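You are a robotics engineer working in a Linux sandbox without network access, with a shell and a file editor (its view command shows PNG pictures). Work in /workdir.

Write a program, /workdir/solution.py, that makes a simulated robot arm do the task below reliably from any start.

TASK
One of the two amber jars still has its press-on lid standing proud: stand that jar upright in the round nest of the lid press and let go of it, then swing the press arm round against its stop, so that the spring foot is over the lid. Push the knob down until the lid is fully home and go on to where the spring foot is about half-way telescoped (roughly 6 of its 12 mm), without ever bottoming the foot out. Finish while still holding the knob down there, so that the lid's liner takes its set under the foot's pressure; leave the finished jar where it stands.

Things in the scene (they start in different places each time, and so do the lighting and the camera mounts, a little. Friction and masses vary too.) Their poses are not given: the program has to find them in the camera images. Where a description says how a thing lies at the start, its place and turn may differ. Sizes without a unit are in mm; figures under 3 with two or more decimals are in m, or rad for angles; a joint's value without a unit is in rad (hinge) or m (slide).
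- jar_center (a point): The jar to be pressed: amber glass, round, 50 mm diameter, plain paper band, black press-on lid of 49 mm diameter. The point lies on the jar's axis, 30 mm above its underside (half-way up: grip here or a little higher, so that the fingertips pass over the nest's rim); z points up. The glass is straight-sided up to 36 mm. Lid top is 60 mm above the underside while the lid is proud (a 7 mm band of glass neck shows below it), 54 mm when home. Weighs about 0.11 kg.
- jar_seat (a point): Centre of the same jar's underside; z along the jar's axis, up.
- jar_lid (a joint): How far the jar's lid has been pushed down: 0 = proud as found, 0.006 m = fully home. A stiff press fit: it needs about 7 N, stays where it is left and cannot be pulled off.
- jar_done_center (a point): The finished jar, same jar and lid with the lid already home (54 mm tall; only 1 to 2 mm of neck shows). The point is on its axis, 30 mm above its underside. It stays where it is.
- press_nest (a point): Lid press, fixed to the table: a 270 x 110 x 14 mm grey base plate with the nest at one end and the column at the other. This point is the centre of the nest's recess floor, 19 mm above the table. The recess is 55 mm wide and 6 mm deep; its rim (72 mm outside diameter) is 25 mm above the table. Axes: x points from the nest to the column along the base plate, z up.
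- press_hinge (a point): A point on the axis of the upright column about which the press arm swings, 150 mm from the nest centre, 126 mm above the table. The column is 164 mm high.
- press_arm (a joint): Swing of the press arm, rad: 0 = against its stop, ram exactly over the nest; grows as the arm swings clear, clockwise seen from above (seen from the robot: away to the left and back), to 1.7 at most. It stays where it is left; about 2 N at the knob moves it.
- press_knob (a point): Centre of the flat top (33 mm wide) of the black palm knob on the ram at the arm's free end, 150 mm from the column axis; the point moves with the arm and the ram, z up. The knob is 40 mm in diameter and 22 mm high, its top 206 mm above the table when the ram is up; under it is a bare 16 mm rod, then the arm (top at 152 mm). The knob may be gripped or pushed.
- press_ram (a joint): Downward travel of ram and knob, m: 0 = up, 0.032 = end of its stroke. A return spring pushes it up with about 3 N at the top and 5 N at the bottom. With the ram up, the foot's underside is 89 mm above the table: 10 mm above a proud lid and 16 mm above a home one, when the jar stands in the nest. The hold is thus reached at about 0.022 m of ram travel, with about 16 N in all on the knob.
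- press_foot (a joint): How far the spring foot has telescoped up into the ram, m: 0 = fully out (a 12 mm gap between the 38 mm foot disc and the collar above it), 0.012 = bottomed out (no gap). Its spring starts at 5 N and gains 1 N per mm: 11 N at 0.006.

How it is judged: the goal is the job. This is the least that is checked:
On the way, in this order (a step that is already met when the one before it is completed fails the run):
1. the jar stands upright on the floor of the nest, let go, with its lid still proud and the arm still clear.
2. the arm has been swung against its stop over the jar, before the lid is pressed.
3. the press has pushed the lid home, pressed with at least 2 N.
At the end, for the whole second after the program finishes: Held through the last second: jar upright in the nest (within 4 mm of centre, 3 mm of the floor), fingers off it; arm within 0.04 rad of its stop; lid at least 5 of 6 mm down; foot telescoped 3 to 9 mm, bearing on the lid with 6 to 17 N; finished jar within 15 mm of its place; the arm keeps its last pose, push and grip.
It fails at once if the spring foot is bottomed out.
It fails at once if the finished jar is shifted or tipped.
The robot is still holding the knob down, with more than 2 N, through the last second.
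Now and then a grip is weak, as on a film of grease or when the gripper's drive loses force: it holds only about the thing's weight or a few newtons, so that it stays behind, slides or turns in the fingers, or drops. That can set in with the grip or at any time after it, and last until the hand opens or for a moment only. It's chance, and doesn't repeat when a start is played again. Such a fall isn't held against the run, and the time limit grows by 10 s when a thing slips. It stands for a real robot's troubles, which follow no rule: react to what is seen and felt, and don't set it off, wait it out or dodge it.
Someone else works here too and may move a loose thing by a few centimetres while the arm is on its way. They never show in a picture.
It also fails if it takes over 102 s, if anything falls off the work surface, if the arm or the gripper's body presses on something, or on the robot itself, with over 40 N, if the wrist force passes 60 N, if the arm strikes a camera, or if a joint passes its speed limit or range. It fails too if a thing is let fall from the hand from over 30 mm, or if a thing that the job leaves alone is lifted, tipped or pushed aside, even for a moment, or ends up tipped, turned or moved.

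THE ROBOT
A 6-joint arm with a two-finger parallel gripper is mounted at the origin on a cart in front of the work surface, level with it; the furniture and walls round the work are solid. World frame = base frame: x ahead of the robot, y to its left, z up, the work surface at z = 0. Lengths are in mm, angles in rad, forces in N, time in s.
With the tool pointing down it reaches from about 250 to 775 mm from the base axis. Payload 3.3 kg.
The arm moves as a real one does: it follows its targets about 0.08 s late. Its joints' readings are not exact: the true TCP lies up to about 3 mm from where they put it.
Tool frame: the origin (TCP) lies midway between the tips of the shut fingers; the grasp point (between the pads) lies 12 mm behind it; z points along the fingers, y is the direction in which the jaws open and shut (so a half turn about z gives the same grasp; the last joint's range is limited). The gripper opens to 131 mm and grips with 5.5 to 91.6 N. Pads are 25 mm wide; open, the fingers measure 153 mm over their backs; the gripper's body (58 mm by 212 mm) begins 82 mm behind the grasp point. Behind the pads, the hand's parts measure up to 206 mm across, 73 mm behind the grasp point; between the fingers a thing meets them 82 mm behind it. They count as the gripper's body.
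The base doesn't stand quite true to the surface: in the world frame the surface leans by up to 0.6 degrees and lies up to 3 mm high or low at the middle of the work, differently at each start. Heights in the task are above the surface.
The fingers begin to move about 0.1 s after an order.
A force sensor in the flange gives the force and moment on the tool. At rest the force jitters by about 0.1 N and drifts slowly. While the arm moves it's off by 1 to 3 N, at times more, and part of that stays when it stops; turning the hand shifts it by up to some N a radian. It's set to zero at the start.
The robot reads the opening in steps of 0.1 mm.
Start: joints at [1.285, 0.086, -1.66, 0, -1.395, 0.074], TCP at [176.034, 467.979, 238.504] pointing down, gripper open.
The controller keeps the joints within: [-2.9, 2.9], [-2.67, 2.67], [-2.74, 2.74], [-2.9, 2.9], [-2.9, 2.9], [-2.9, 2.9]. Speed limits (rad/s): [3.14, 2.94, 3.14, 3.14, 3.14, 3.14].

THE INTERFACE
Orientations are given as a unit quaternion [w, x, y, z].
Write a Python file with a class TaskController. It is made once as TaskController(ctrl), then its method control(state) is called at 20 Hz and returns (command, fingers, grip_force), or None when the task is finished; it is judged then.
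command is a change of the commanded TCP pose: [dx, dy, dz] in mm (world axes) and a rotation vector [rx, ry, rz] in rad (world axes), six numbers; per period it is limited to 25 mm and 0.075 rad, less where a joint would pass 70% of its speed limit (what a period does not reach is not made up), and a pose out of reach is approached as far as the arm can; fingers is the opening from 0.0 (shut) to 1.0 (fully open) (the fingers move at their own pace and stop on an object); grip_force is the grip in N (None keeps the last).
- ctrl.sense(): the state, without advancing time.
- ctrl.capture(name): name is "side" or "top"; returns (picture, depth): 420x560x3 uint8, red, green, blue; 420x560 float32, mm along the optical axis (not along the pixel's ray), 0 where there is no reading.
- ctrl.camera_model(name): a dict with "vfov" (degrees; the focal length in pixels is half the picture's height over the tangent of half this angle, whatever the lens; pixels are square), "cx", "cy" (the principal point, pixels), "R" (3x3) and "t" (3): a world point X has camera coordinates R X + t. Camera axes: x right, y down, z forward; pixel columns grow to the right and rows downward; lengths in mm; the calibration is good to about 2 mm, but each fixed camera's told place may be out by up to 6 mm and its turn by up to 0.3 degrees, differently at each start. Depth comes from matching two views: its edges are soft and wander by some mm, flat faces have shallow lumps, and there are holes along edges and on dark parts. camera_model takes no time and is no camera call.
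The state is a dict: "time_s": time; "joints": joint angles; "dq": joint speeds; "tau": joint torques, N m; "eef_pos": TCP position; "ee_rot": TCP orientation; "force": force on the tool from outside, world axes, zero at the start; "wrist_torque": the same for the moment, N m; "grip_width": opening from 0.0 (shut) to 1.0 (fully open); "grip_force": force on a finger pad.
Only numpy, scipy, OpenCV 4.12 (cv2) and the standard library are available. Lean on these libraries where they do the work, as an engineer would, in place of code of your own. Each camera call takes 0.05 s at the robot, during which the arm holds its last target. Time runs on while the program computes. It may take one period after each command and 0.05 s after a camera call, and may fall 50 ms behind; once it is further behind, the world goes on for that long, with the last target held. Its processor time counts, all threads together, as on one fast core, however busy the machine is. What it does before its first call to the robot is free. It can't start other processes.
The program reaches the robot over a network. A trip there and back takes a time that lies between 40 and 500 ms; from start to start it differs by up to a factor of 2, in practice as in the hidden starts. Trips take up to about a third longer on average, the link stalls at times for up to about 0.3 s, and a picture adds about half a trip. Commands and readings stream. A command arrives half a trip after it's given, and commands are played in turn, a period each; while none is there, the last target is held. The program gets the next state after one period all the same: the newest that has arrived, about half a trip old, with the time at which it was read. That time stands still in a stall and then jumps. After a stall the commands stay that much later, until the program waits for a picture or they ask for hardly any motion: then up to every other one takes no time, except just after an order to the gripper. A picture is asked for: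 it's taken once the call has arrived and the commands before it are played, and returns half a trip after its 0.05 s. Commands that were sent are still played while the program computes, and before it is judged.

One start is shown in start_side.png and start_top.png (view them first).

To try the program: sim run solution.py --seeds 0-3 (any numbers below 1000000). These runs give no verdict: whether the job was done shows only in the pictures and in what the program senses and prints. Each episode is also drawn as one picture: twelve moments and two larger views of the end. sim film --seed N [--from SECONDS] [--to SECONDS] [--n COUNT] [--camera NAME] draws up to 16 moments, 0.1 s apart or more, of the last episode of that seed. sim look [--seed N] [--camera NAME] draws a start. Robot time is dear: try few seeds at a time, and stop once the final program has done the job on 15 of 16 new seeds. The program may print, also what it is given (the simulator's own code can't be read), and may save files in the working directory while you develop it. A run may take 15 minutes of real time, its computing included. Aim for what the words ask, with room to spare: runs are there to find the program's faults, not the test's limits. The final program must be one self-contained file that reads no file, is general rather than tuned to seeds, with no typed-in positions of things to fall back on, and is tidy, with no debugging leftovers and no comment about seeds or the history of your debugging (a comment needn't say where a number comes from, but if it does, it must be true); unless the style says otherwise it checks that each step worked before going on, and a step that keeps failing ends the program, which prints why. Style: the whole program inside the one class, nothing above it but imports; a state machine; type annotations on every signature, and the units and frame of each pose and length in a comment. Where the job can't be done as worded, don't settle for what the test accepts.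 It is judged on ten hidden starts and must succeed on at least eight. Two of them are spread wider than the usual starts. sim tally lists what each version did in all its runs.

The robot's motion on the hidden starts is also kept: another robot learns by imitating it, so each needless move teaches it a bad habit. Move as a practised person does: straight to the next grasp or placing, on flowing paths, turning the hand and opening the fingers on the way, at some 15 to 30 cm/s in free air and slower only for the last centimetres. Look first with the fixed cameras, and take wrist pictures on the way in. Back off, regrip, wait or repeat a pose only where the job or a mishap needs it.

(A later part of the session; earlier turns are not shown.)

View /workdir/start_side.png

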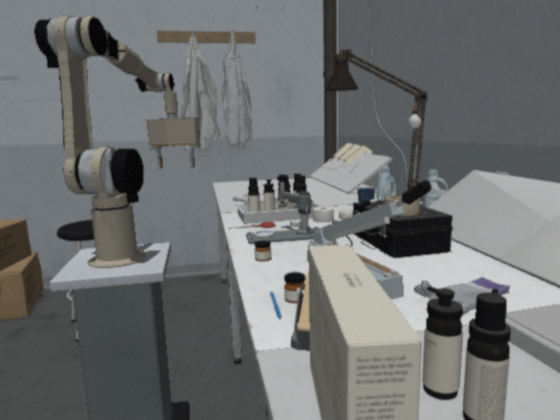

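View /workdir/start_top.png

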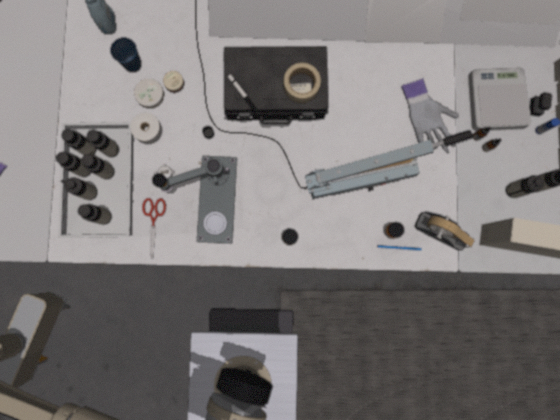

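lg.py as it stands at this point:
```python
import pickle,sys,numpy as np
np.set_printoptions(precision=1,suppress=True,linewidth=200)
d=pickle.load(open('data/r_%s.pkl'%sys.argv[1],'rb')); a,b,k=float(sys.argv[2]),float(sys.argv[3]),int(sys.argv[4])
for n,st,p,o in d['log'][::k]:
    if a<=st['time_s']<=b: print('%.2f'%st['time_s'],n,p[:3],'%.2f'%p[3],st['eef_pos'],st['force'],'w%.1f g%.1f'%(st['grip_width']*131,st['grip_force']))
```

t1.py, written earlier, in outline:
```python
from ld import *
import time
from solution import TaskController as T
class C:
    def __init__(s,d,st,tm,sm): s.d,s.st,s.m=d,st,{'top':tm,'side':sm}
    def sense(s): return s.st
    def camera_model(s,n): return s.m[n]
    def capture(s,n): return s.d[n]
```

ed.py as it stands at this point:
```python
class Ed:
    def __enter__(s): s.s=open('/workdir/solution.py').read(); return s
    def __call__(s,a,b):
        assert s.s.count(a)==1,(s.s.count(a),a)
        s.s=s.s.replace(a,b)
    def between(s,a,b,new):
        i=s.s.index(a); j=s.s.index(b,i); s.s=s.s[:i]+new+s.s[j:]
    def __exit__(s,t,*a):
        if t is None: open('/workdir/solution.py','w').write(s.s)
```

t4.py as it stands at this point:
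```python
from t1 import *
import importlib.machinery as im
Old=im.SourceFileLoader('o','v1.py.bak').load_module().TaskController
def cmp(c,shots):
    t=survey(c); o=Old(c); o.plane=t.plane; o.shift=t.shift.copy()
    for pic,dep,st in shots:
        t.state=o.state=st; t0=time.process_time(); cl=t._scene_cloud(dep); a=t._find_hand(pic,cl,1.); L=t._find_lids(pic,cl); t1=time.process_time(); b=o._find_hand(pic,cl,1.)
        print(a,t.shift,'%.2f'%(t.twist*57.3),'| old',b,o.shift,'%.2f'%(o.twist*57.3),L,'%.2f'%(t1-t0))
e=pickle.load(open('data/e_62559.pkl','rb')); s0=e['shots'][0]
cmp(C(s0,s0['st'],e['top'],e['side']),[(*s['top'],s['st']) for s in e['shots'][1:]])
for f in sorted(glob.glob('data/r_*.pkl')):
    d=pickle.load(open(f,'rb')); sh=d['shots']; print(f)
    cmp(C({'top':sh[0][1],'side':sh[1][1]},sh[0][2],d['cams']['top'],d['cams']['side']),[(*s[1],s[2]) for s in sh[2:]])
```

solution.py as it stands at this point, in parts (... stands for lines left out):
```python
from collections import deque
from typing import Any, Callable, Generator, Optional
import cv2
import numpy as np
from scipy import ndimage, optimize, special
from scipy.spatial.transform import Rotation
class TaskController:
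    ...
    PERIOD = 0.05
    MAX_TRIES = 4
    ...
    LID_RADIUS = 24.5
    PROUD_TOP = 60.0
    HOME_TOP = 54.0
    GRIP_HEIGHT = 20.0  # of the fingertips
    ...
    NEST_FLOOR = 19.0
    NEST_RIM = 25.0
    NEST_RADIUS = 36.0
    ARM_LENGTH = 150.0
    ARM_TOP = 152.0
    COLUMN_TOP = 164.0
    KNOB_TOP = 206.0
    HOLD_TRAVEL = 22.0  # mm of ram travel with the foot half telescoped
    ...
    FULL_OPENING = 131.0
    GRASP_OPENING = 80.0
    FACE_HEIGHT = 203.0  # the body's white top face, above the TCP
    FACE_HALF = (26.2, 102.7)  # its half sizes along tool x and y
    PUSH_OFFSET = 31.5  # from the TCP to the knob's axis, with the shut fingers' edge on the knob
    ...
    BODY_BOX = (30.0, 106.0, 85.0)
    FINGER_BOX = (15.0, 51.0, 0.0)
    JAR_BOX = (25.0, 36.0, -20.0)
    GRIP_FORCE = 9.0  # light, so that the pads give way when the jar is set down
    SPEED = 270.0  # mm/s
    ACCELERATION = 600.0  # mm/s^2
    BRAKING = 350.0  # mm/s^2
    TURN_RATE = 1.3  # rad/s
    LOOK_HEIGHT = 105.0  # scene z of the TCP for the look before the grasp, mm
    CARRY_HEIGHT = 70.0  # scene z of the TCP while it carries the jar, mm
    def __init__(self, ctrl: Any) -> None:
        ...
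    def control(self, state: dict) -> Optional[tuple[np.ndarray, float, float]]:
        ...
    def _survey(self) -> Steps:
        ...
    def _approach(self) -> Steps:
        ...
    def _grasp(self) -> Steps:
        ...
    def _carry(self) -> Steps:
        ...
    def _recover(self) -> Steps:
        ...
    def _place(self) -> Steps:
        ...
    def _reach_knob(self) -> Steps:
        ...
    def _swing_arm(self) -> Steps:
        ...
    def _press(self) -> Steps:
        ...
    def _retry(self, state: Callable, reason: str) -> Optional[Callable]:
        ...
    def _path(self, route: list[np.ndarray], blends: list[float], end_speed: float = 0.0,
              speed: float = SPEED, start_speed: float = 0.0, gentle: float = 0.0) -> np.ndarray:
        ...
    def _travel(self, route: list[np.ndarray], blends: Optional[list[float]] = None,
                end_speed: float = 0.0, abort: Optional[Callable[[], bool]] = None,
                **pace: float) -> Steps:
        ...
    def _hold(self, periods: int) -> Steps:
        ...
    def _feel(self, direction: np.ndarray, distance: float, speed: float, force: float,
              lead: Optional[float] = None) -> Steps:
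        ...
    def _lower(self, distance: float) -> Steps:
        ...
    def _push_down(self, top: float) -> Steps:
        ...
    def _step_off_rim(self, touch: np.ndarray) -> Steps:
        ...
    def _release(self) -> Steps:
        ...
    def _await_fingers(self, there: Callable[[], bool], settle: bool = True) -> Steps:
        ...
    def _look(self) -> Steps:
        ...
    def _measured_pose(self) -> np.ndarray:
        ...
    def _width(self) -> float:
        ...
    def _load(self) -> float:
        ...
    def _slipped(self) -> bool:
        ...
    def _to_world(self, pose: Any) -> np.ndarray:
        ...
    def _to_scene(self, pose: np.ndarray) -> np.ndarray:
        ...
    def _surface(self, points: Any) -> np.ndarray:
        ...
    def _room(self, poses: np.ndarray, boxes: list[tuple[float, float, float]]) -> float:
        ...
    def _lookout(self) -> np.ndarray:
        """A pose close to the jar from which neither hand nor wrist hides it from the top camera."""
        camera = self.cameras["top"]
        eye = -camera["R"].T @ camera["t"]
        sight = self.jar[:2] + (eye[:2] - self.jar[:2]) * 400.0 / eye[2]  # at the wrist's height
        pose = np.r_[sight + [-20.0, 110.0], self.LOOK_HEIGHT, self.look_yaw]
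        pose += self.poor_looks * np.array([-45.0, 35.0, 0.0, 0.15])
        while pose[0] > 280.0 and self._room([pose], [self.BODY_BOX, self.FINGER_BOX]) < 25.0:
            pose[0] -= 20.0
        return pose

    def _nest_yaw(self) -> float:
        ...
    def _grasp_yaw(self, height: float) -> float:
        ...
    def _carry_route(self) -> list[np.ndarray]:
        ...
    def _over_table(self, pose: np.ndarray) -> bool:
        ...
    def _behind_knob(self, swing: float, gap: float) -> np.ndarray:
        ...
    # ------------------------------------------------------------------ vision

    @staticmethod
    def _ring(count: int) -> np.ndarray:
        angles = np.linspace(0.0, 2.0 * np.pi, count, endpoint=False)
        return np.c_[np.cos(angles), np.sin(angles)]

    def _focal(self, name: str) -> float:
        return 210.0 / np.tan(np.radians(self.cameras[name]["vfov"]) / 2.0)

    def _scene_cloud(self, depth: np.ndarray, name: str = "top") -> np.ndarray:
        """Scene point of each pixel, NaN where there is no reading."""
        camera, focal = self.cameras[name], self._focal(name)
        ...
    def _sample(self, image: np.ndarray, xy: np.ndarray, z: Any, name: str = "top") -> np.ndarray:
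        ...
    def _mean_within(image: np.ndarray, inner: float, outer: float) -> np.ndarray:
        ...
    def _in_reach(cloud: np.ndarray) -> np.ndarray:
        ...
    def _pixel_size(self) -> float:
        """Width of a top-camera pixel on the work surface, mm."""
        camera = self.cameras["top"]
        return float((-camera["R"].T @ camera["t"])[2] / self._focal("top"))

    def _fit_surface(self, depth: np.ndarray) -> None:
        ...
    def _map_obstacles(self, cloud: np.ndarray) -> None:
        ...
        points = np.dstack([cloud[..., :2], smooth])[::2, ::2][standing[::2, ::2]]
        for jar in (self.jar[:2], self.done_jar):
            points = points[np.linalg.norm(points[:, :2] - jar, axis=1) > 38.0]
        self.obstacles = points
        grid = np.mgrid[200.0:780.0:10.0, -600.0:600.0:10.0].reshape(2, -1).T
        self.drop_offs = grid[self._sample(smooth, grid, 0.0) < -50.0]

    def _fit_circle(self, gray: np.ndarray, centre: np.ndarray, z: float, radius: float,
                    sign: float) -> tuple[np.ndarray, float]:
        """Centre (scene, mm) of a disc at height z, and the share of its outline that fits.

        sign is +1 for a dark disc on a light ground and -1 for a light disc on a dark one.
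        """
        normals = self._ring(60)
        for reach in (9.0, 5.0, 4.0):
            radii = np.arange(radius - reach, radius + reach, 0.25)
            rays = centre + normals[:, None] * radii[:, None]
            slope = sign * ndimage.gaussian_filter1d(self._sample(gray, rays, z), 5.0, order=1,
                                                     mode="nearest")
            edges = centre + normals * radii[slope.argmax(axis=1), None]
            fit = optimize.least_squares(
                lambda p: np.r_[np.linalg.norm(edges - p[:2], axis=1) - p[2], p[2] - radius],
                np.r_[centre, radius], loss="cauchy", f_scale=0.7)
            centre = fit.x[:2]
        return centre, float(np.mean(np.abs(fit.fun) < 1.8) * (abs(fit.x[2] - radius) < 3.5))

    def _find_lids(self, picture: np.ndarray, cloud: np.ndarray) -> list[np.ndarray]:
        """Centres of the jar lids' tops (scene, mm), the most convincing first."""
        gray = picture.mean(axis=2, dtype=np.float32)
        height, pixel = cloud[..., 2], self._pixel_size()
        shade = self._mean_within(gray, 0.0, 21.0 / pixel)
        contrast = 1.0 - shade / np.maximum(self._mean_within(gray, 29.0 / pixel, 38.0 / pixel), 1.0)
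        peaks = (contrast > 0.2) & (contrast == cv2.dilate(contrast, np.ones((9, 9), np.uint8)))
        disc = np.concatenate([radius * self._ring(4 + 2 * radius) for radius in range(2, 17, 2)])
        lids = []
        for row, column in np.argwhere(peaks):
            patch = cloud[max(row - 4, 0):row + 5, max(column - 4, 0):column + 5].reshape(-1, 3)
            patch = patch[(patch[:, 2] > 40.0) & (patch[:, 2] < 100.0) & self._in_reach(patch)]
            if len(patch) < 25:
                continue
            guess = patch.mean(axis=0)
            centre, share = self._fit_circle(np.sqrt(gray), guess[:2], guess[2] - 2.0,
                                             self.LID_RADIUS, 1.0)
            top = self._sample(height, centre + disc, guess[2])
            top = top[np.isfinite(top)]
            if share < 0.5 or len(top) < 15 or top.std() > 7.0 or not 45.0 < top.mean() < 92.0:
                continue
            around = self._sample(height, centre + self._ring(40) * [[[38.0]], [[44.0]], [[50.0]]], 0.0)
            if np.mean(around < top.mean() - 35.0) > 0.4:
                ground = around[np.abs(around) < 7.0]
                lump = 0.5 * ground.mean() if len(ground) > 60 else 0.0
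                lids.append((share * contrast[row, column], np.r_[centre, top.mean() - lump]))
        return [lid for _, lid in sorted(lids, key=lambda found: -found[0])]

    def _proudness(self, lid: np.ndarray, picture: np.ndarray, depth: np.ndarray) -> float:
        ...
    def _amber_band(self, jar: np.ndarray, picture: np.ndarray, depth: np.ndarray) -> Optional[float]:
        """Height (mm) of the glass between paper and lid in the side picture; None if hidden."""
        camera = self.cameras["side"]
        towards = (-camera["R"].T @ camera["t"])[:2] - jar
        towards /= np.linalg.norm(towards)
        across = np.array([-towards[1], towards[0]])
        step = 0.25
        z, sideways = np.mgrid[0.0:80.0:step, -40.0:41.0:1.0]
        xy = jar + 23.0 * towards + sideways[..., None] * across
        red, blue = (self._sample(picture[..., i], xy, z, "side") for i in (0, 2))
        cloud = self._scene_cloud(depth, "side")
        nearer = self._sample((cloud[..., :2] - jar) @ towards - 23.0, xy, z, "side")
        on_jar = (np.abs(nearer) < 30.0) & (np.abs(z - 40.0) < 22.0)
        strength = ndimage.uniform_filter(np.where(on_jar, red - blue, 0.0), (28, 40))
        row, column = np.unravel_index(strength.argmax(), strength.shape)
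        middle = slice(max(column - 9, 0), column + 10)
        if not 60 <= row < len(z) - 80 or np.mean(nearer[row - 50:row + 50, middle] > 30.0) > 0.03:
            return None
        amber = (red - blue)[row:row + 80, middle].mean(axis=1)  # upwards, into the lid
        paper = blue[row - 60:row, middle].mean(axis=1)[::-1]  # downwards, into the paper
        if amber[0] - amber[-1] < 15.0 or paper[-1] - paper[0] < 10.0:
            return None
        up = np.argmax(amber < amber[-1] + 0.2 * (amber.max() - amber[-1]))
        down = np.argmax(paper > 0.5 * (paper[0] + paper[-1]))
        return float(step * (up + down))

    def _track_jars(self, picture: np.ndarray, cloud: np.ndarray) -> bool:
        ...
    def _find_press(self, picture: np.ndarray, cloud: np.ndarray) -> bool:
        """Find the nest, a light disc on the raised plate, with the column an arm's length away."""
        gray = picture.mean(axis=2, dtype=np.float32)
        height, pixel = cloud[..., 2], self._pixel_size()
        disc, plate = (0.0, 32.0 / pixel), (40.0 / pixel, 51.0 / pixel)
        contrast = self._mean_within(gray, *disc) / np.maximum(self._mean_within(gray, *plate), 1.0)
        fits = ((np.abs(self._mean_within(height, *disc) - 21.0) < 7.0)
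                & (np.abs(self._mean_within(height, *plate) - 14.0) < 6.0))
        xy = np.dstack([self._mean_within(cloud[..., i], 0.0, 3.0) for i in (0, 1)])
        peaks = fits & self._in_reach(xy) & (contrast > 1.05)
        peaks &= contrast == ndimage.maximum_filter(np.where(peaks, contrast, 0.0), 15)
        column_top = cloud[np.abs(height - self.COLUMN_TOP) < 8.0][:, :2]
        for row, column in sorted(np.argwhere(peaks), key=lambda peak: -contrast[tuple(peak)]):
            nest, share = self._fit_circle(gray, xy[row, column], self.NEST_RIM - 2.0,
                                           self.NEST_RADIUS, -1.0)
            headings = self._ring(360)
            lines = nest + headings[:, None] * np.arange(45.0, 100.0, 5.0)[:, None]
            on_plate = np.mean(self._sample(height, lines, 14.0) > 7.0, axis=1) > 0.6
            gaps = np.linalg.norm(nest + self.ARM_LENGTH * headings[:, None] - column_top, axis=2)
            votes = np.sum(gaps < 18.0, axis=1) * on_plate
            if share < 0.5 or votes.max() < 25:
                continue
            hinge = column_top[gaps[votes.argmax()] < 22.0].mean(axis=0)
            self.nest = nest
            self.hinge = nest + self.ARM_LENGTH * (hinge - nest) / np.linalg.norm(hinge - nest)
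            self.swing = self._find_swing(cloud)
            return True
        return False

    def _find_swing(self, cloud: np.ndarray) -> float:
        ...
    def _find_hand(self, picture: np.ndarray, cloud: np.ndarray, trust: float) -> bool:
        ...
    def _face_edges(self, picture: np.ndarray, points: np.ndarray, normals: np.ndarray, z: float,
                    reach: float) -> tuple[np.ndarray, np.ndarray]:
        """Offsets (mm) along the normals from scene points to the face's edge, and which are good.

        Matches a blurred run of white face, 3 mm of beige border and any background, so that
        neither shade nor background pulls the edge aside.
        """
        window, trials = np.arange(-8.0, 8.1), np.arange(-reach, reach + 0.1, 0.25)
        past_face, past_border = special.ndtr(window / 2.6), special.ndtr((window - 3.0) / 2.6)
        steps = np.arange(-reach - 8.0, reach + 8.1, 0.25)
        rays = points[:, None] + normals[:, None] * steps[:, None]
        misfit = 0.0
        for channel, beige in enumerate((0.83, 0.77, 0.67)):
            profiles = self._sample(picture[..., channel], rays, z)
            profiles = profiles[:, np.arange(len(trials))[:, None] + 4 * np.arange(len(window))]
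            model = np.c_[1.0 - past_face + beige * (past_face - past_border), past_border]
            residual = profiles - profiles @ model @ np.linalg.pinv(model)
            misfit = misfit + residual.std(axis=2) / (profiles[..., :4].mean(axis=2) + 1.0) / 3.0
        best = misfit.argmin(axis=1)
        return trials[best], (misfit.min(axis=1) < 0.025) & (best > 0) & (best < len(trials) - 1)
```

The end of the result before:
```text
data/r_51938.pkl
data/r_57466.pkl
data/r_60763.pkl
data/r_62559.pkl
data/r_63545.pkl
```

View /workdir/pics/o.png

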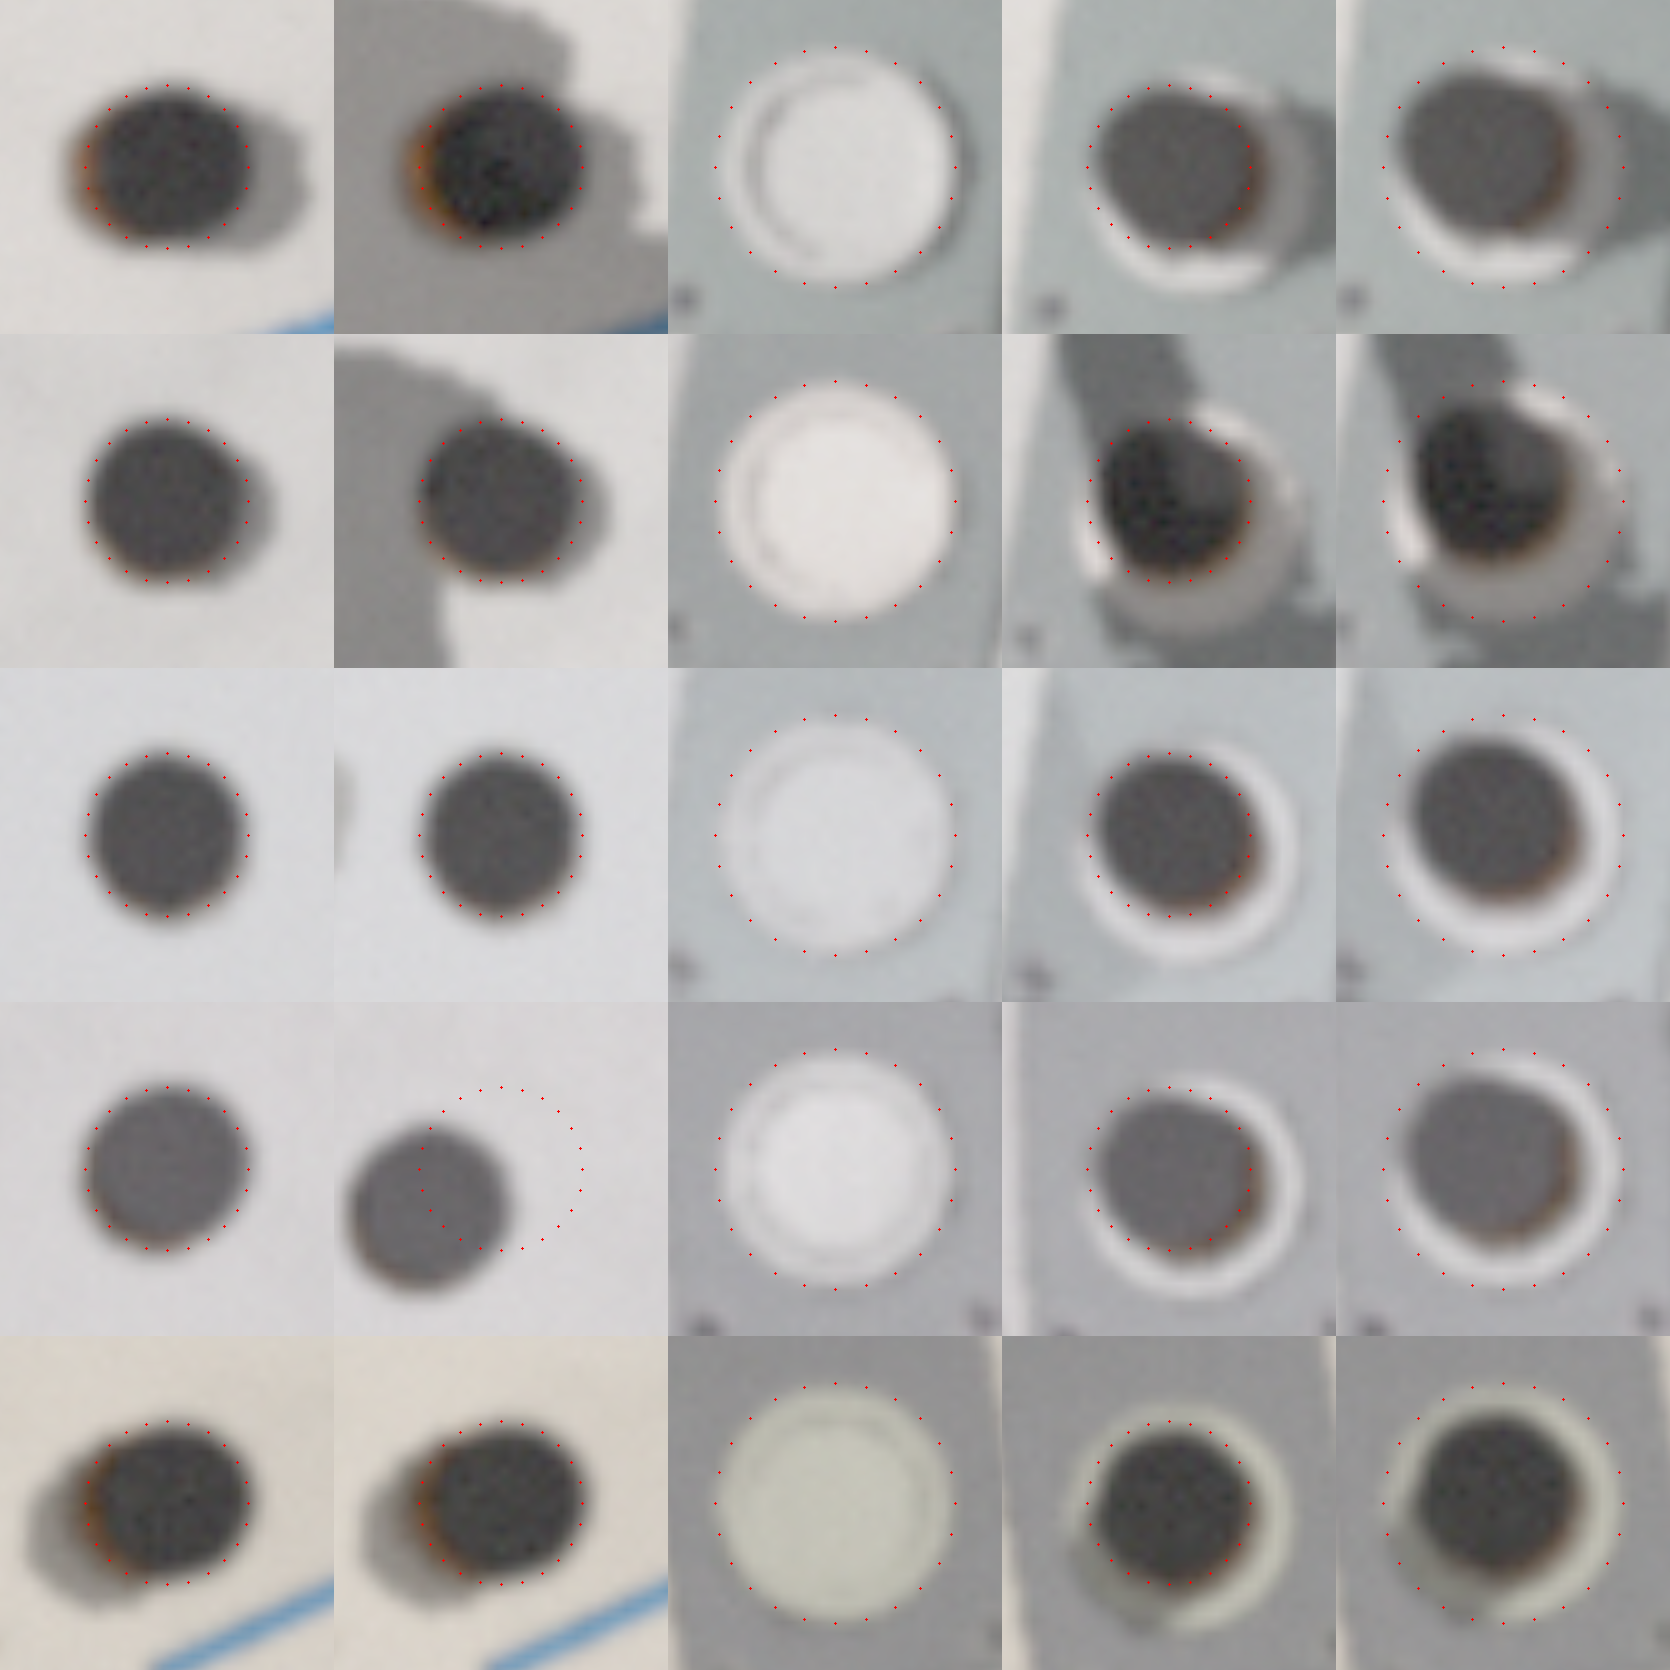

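```bash
cd /workdir; python3 lg.py 62559 2.8 3.7 2; cat > t7.py <<'E'
from t1 import *
ims=[]
for f in sorted(glob.glob('data/r_*.pkl')):
    d=pickle.load(open(f,'rb')); sh=d['shots']
    c=C({'top':sh[0][1],'side':sh[1][1]},sh[0][2],d['cams']['top'],d['cams']['side']); t=T(c); t._fit_surface(sh[0][1][1])
    fe=t._face_edges; last={}
    def spy(pic,p,n,z,r):
        o,g=fe(pic,p,n,z,r); last.update(o=o,g=g); return o,g
    t._face_edges=spy; row=[]
    for s in sh[2:4]:
        t.state=s[2]; ok=t._find_hand(s[1][0],t._scene_cloud(s[1][1]),1.); o,g=last['o'],last['g']
        print(f,ok,t.shift,'%.2f'%(t.twist*57.3),['%.1f(%d)'%(np.median(o[k][g[k]]),g[k].sum()) if g[k].any() else '-' for k in(slice(0,61),slice(61,122),slice(122,151),slice(151,180))], s[2]['eef_pos'])
        u,v=proj(s[2]['eef_pos']+[0,-30,150],d['cams']['top']).astype(int)
        row.append(cv2.resize(s[1][0][v-60:v+60,u-60:u+60,::-1],None,fx=3,fy=3,interpolation=cv2.INTER_CUBIC))
    ims.append(np.vstack(row))
cv2.imwrite('pics/o.png',np.hstack(ims[:5]))
E
python3 t7.py
```

View /workdir/pics/o.png

```text
2.87 _approach [397.4  15.3 125.2] 1.21 [360.2  88.6 145.3] [ 0.6 -0.4 -0.7] w80.0 g0.0
2.97 _approach [407.7  -5.9 119.9] 1.21 [369.7  64.6 137.8] [ 0.2 -0.9 -1.7] w80.0 g0.0
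3.07 _approach [416.6 -24.1 115.4] 1.21 [381.2  41.3 132. ] [-1.2 -1.2  0.6] w80.0 g0.0
3.18 _approach [424.1 -39.2 111.6] 1.21 [394.6  14.4 125.4] [-0.7  0.  -1. ] w80.0 g0.0
3.27 _approach [430.  -51.4 108.6] 1.21 [403.2  -3.4 120.9] [ 0.3 -0.3 -0.8] w80.0 g0.0
3.38 _approach [434.4 -60.5 106.3] 1.21 [413.  -23.4 115.8] [-0.4 -0.7 -0.5] w80.0 g0.0
3.48 _approach [437.4 -66.5 104.8] 1.21 [420.4 -38.6 112. ] [0.2 0.2 0.1] w80.0 g0.0
3.58 _approach [438.8 -69.4 104.1] 1.21 [427.2 -51.7 108.8] [-1.1 -0.2 -0.4] w80.0 g0.0
3.68 _approach [439.1 -69.9 104. ] 1.21 [432.9 -60.6 106.8] [ 0.5 -0.4  0.1] w80.0 g0.0
data/r_51938.pkl True [-5.9 -3.  -6.1] 1.35 ['-1.8(24)', '-1.8(25)', '-0.2(28)', '-0.2(29)'] [ 400.3 -200.7  102.8]
data/r_51938.pkl True [-5.7 -2.9 -7.1] 1.11 ['0.5(36)', '2.0(20)', '1.0(29)', '-'] [470.8 156.4  72.9]
data/r_57466.pkl True [-6.7 -2.3 -6.3] 0.33 ['-0.8(31)', '1.2(20)', '0.0(29)', '-0.2(12)'] [459.7  30.9 105.5]
data/r_57466.pkl True [-4.6 -2.8 -7.3] 0.92 ['0.0(34)', '1.6(20)', '0.8(29)', '-'] [503.4  68.5  76.2]
data/r_60763.pkl True [ 2.4 -2.7  1.2] 0.11 ['1.4(14)', '0.5(12)', '2.1(10)', '0.5(19)'] [423.4  26.5 106.2]
data/r_60763.pkl True [ 3.2 -4.2  1. ] 0.41 ['1.2(30)', '2.0(21)', '1.5(19)', '-'] [498.9  77.7  74.1]
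data/r_62559.pkl True [-2.   3.3 -5.6] 0.78 ['0.0(41)', '1.0(13)', '0.0(29)', '0.0(22)'] [438.7 -69.6 104.3]
data/r_62559.pkl True [-0.4  3.  -5.3] 1.14 ['-0.5(40)', '1.5(19)', '0.5(29)', '-'] [499.8 118.1  68.8]
data/r_63545.pkl True [ 2.1 -8.  -3.3] 1.27 ['0.8(31)', '-0.5(3)', '-0.2(29)', '-0.2(29)'] [ 391.  -195.4  105.6]
data/r_63545.pkl True [  3.7 -10.1  -3.8] 1.05 ['1.5(27)', '2.0(16)', '0.5(29)', '-'] [502.5  25.2  72.3]
```

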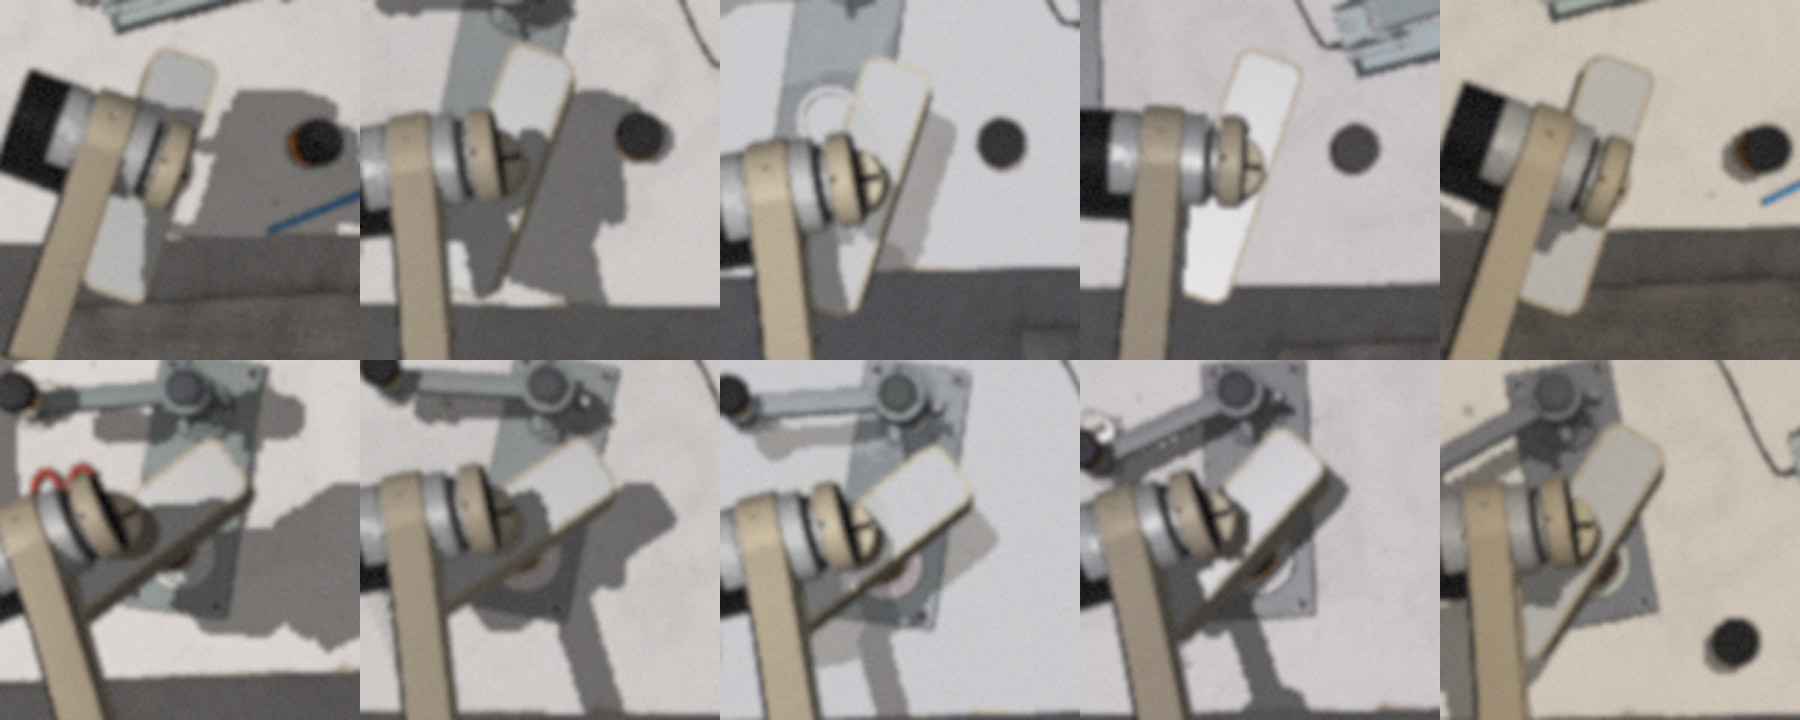

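```bash
cd /workdir; python3 - <<'E'
from ed import Ed
with Ed() as r:
    r.between("        misfit = 0.0\n","        best = misfit","""        profiles = np.array([self._sample(picture[..., i], rays, z) for i in range(3)])
        profiles = profiles[..., np.arange(len(trials))[:, None] + 4 * np.arange(len(window))]
        profiles /= profiles[..., :4].mean(axis=-1, keepdims=True) + 1.0
        misfits = []
        for gain in np.arange(0.9, 1.7, 0.1):  # the face's sheen changes with the light
            models = np.array([np.c_[1.0 - past_face + gain * beige * (past_face - past_border),
                                     past_border] for beige in (0.83, 0.77, 0.67)])
            fitted = profiles @ (models @ np.linalg.pinv(models))[:, None]
            misfits.append(np.sqrt(np.mean((profiles - fitted) ** 2, axis=(0, 3))))
        misfit = min(misfits, key=lambda m: np.minimum(m.min(axis=1), 0.025).sum())
        self.dbg=(np.argmin([np.minimum(m.min(axis=1), 0.025).sum() for m in misfits])*.1+.9, np.percentile(misfit.min(1),25))
""")
E
sed -i "s/, s\[2\]\['eef_pos'\])$/, '%.1f %.3f'%t.dbg)/" t7.py; OMP_NUM_THREADS=1 python3 t7.py; OMP_NUM_THREADS=1 python3 t4.py 2>&1 | head -7 | cut -c1-70
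```

```text
data/r_51938.pkl True [-6.1 -2.2 -6.1] 1.30 ['-2.1(22)', '-1.5(25)', '-0.8(27)', '0.5(29)'] 1.1 0.008
data/r_51938.pkl True [-5.2 -3.2 -7.1] 1.03 ['-1.0(35)', '0.8(23)', '-0.5(29)', '-'] 1.2 0.007
data/r_57466.pkl True [-6.2 -2.3 -6.3] 0.10 ['-1.5(31)', '-0.5(19)', '-1.5(29)', '-2.0(11)'] 1.2 0.007
data/r_57466.pkl True [-4.5 -2.9 -7.3] 0.74 ['-0.5(33)', '0.5(20)', '2.2(19)', '-'] 1.1 0.009
data/r_60763.pkl True [ 2.5 -3.5  1.2] 0.98 ['-1.8(34)', '1.0(19)', '-0.5(29)', '-0.5(18)'] 1.2 0.007
data/r_60763.pkl True [ 3.8 -3.7  1. ] 0.45 ['-0.5(34)', '0.2(21)', '-0.2(25)', '-'] 1.3 0.009
data/r_62559.pkl True [-2.   3.3 -5.6] 0.79 ['0.0(41)', '1.0(13)', '0.0(29)', '0.0(23)'] 1.0 0.004
data/r_62559.pkl True [ 0.3  2.4 -5.3] 0.90 ['-1.2(39)', '0.0(20)', '-0.5(27)', '-'] 1.2 0.012
data/r_63545.pkl True [ 1.7 -8.  -3.3] 1.01 ['0.2(33)', '-0.8(3)', '-0.2(29)', '-0.2(29)'] 1.1 0.006
data/r_63545.pkl True [ 1.9 -8.6 -3.9] 1.15 ['-0.2(39)', '1.0(20)', '-2.2(29)', '-'] 1.2 0.011
0.53s nest [501.8 114.6] hinge [651.7 118.3] sw 1.151 jar [ 494.2 -214
True [-3.2  4.  -7.1] -0.52 | old True [-2.1  4.8 -7.1] 1.12 [array([ 
True [-2.4  4.  -8.6] 1.01 | old True [-2.7  4.2 -8.5] 1.26 [] 0.32
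True [-1.9  4.8 -7.6] 0.73 | old True [-2.4  4.8 -7.3] 0.78 [array([ 3
True [-1.4  3.7 -6.1] 0.84 | old True [-2.6  4.  -5.9] 0.82 [array([ 4
True [-1.5  4.  -6.5] 0.62 | old True [-2.1  3.8 -6.2] 0.87 [array([ 4
True [-2.6  3.2 -6. ] 0.53 | old True [-2.9  5.3 -6.1] 0.68 [array([ 3
```

```bash
cd /workdir; python3 - <<'E'
from ed import Ed
with Ed() as r:
    r.between("    def _fit_circle","    def _find_lids",'''    def _fit_circle(self, gray: np.ndarray, centre: np.ndarray, z: float, radius: float,
                    wall: float, sign: float) -> tuple[np.ndarray, float]:
        """Centre (scene, mm) of a disc at height z, and the share of its outline that fits.

        The arc along which the camera also sees the wall (mm high) below the disc is left out.
        sign is +1 for a dark disc on a light ground and -1 for a light disc on a dark one.
        """
        eye = self._eye("top")
        normals = self._ring(72)
        normals = normals[normals @ (eye[:2] - centre) * wall / eye[2] < 1.0]
        for reach in (9.0, 5.0, 3.5):
            radii = np.arange(radius - reach, radius + reach, 0.25)
            profiles = self._sample(gray, centre + normals[:, None] * radii[:, None], z)
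            if reach > 4.0:
                profiles = np.log(profiles + 10.0)  # favours the disc's edge over a shadow's
            slope = sign * ndimage.gaussian_filter1d(profiles, 4.0, order=1, mode="nearest")
            edges = centre + normals * radii[slope.argmax(axis=1), None]
            fit = optimize.least_squares(
                lambda p: np.r_[np.linalg.norm(edges - p[:2], axis=1) - p[2], 1.5 * (p[2] - radius)],
                np.r_[centre, radius], loss="soft_l1", f_scale=0.5)
            centre = fit.x[:2]
        self.dbg2=fit.x[2]
        return centre, float(np.mean(np.abs(fit.fun) < 1.3) * (abs(fit.x[2] - radius) < 2.5))

''')
    r("""self._fit_circle(np.sqrt(gray), guess[:2], guess[2] - 2.0,
                                             self.LID_RADIUS, 1.0)""","self._fit_circle(gray, guess[:2], guess[2], self.LID_RADIUS, 30.0, 1.0)")
    r("""self.NEST_RIM - 2.0,
                                           self.NEST_RADIUS, -1.0)""","""self.NEST_RIM,
                                           self.NEST_RADIUS, 11.0, -1.0)""")
    r("""    def _focal(""",'''    def _eye(self, name: str) -> np.ndarray:
        """Where a camera is, in the camera's world, mm."""
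        return -self.cameras[name]["R"].T @ self.cameras[name]["t"]

    def _focal(''')
    r("""        camera = self.cameras["top"]
        eye = -camera["R"].T @ camera["t"]
""","""        eye = self._eye("top")
""")
    r("""        camera = self.cameras["top"]
        return float((-camera["R"].T @ camera["t"])[2] /""","""        return float(self._eye("top")[2] /""")
    r("""        camera = self.cameras["side"]
        towards = (-camera["R"].T @ camera["t"])[:2] - jar""","""        towards = self._eye("side")[:2] - jar""")
    r("top = top[np.isfinite(top)]","top = top[top < guess[2] + 25.0]  # neither holes nor the robot")
E
cat > t8.py <<'E'
from t1 import *
class S(T):
    def _fit_circle(s,*a):
        r=super()._fit_circle(*a)
        if r[1]>.3: print('     circ',r[0],'share %.2f r %.1f'%(r[1],s.dbg2))
        return r
for f in sorted(glob.glob('data/r_*.pkl')):
    d=pickle.load(open(f,'rb')); sh=d['shots']; print(f)
    c=C({'top':sh[0][1],'side':sh[1][1]},sh[0][2],d['cams']['top'],d['cams']['side']); t=S(c)
    try: next(t.steps)
    except StopIteration: pass
    for k in (2,4):
        L=t._find_lids(sh[k][1][0],t._scene_cloud(sh[k][1][1])); print(k,L,[l[:2]-t.nest for l in L if l[2]>70])
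E
OMP_NUM_THREADS=1 python3 t8.py | sed 's/array//g'
```

```text
data/r_51938.pkl
     circ [619.4 117.7] share 0.61 r 24.6
     circ [ 617.9 -366.2] share 0.51 r 23.6
     circ [ 574.7 -202.7] share 0.55 r 24.6
     circ [ 474.9 -553.6] share 0.82 r 22.4
     circ [ 476.3 -169.5] share 0.98 r 23.5
     circ [ 449.7 -600. ] share 0.50 r 24.9
     circ [ 443.3 -389.8] share 0.85 r 24.1
     circ [476.7 159.2] share 0.98 r 34.6
     circ [620.9 119.2] share 0.44 r 24.5
     circ [ 616.9 -366.2] share 0.54 r 24.5
     circ [ 574.9 -202.2] share 0.57 r 24.1
     circ [ 503.7 -539.1] share 0.54 r 24.3
     circ [ 474.1 -552.6] share 0.80 r 22.8
     circ [ 449.5 -600.2] share 0.60 r 24.3
     circ [ 444.8 -390.8] share 0.93 r 23.2
2 [([ 444.8, -390.8,   57.9]), ([ 616.9, -366.2,   53.5])] []
     circ [ 617.4 -366.9] share 0.51 r 24.3
     circ [629.8 422.2] share 0.59 r 22.5
     circ [ 574.4 -202. ] share 0.52 r 24.4
     circ [ 474.3 -552.6] share 0.80 r 22.8
     circ [ 475.8 -169.3] share 0.96 r 23.6
     circ [477.7 158.4] share 0.98 r 23.4
     circ [ 448.3 -602.3] share 0.69 r 24.6
4 [([ 475.8, -169.3,   52.9]), ([477.7, 158.4,  75.6])] [([ 1. , -0.8])]
data/r_57466.pkl
     circ [ 610.8 -358.9] share 0.55 r 24.6
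     circ [518. -85.] share 0.96 r 24.1
     circ [ 494.9 -296.6] share 1.00 r 24.2
     circ [ 470.8 -553.1] share 0.82 r 22.8
     circ [ 444.3 -602.6] share 0.49 r 25.1
     circ [509.8  70.3] share 0.98 r 34.8
     circ [ 610.8 -358. ] share 0.47 r 24.5
     circ [518.6 -84.3] share 0.91 r 23.9
     circ [ 494.9 -296.5] share 1.00 r 24.3
     circ [ 444.4 -603.5] share 0.41 r 24.9
2 [([ 494.9, -296.5,   52. ]), ([518.6, -84.3,  57.9])] []
     circ [ 610.8 -359.4] share 0.53 r 24.8
     circ [511.   69.5] share 0.98 r 23.7
     circ [ 494.9 -296.5] share 1.00 r 24.3
     circ [ 471.  -553.5] share 0.74 r 22.4
     circ [ 444.4 -603.7] share 0.46 r 24.7
4 [([ 494.9, -296.5,   52.6]), ([511. ,  69.5,  76.7])] [([ 1.2, -0.7])]
data/r_60763.pkl
     circ [616.5 419.7] share 0.54 r 24.3
     circ [ 604.8 -362.1] share 0.57 r 22.5
     circ [ 564.5 -200.9] share 0.62 r 23.6
     circ [554.6 468.6] share 0.59 r 24.4
     circ [ 492.9 -538.8] share 0.62 r 23.0
     circ [ 461.4 -552.1] share 0.82 r 22.3
     circ [ 466.2 -278.6] share 0.98 r 23.5
     circ [465.7 -90.7] share 1.00 r 23.9
     circ [ 432.1 -606.6] share 0.56 r 24.2
     circ [496.4  80.1] share 0.98 r 34.4
     circ [616.4 420.7] share 0.56 r 24.2
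     circ [ 605.9 -365.1] share 0.57 r 22.1
     circ [ 563.  -200.1] share 0.64 r 24.1
     circ [554.5 468.1] share 0.69 r 24.4
     circ [ 492.6 -542.6] share 0.62 r 22.6
     circ [ 460.9 -550.7] share 0.78 r 22.7
     circ [ 466.1 -278.6] share 0.98 r 23.5
     circ [465.6 -90.6] share 0.98 r 24.0
     circ [ 432.9 -603.4] share 0.31 r 24.4
2 [([ 466.1, -278.6,   54.3]), ([465.6, -90.6,  56.6])] []
     circ [616.9 421.3] share 0.59 r 24.3
     circ [ 563.9 -200.3] share 0.69 r 23.7
     circ [553.1 466.9] share 0.62 r 24.7
     circ [497.6  79.3] share 0.98 r 23.4
     circ [ 461.6 -552.8] share 0.75 r 22.3
     circ [ 466.2 -278.8] share 0.98 r 23.4
     circ [ 433.7 -604.1] share 0.41 r 24.1
4 [([ 466.2, -278.8,   54.7]), ([497.6,  79.3,  76.9])] [([ 1.2, -0.8])]
data/r_62559.pkl
     circ [619.1 412.4] share 0.69 r 25.8
     circ [ 608.  -363.5] share 0.57 r 24.7
     circ [555.9 459.8] share 0.74 r 25.5
     circ [ 495.6 -215.5] share 1.00 r 24.1
     circ [484.7 410.1] share 0.82 r 25.5
     circ [ 468.  -555.6] share 0.85 r 22.6
     circ [ 444.  -607.4] share 0.42 r 24.5
     circ [ 398.9 -312.2] share 1.00 r 24.2
     circ [501.5 114.3] share 0.98 r 34.4
     circ [619.  411.7] share 0.74 r 26.0
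     circ [ 608.1 -364.5] share 0.45 r 24.6
     circ [555.9 460.1] share 0.77 r 25.7
     circ [ 483.1 -194. ] share 1.00 r 23.9
     circ [485.1 409. ] share 0.72 r 25.8
     circ [ 468.3 -556.3] share 0.88 r 22.6
     circ [ 443.  -607.8] share 0.45 r 24.6
     circ [ 399.  -312.2] share 0.98 r 24.2
2 [([ 483.1, -194. ,   59.8]), ([ 399. , -312.2,   53.5])] []
     circ [ 608.  -362.6] share 0.57 r 24.9
     circ [500.5 112.9] share 1.00 r 23.8
     circ [ 468.2 -556.2] share 0.80 r 22.9
     circ [ 444.3 -607. ] share 0.33 r 24.4
     circ [ 399.  -312.2] share 1.00 r 24.3
4 [([ 399. , -312.2,   53.7]), ([500.5, 112.9,  77.2])] [([-1.1, -1.5])]
data/r_63545.pkl
     circ [616.2 427. ] share 0.68 r 24.9
     circ [ 605.8 -352.4] share 0.56 r 24.4
     circ [ 440.2 -593.4] share 0.51 r 24.4
     circ [ 421.8 -392. ] share 0.98 r 23.3
     circ [ 416.7 -105.6] share 0.94 r 23.6
     circ [500.1  32.8] share 0.98 r 34.8
     circ [617.  427.6] share 0.68 r 24.2
     circ [ 609.2 -357.2] share 0.59 r 22.9
     circ [ 421.7 -391.9] share 0.98 r 23.2
2 [([ 421.7, -391.9,   60. ])] []
     circ [ 609.9 -358.3] share 0.39 r 22.3
     circ [498.2  31.2] share 0.98 r 23.8
     circ [ 439.4 -595.1] share 0.56 r 24.3
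     circ [ 416.6 -105.6] share 0.91 r 23.7
4 [([ 416.6, -105.6,   52. ]), ([498.2,  31.2,  77.5])] [([-1.9, -1.6])]
```

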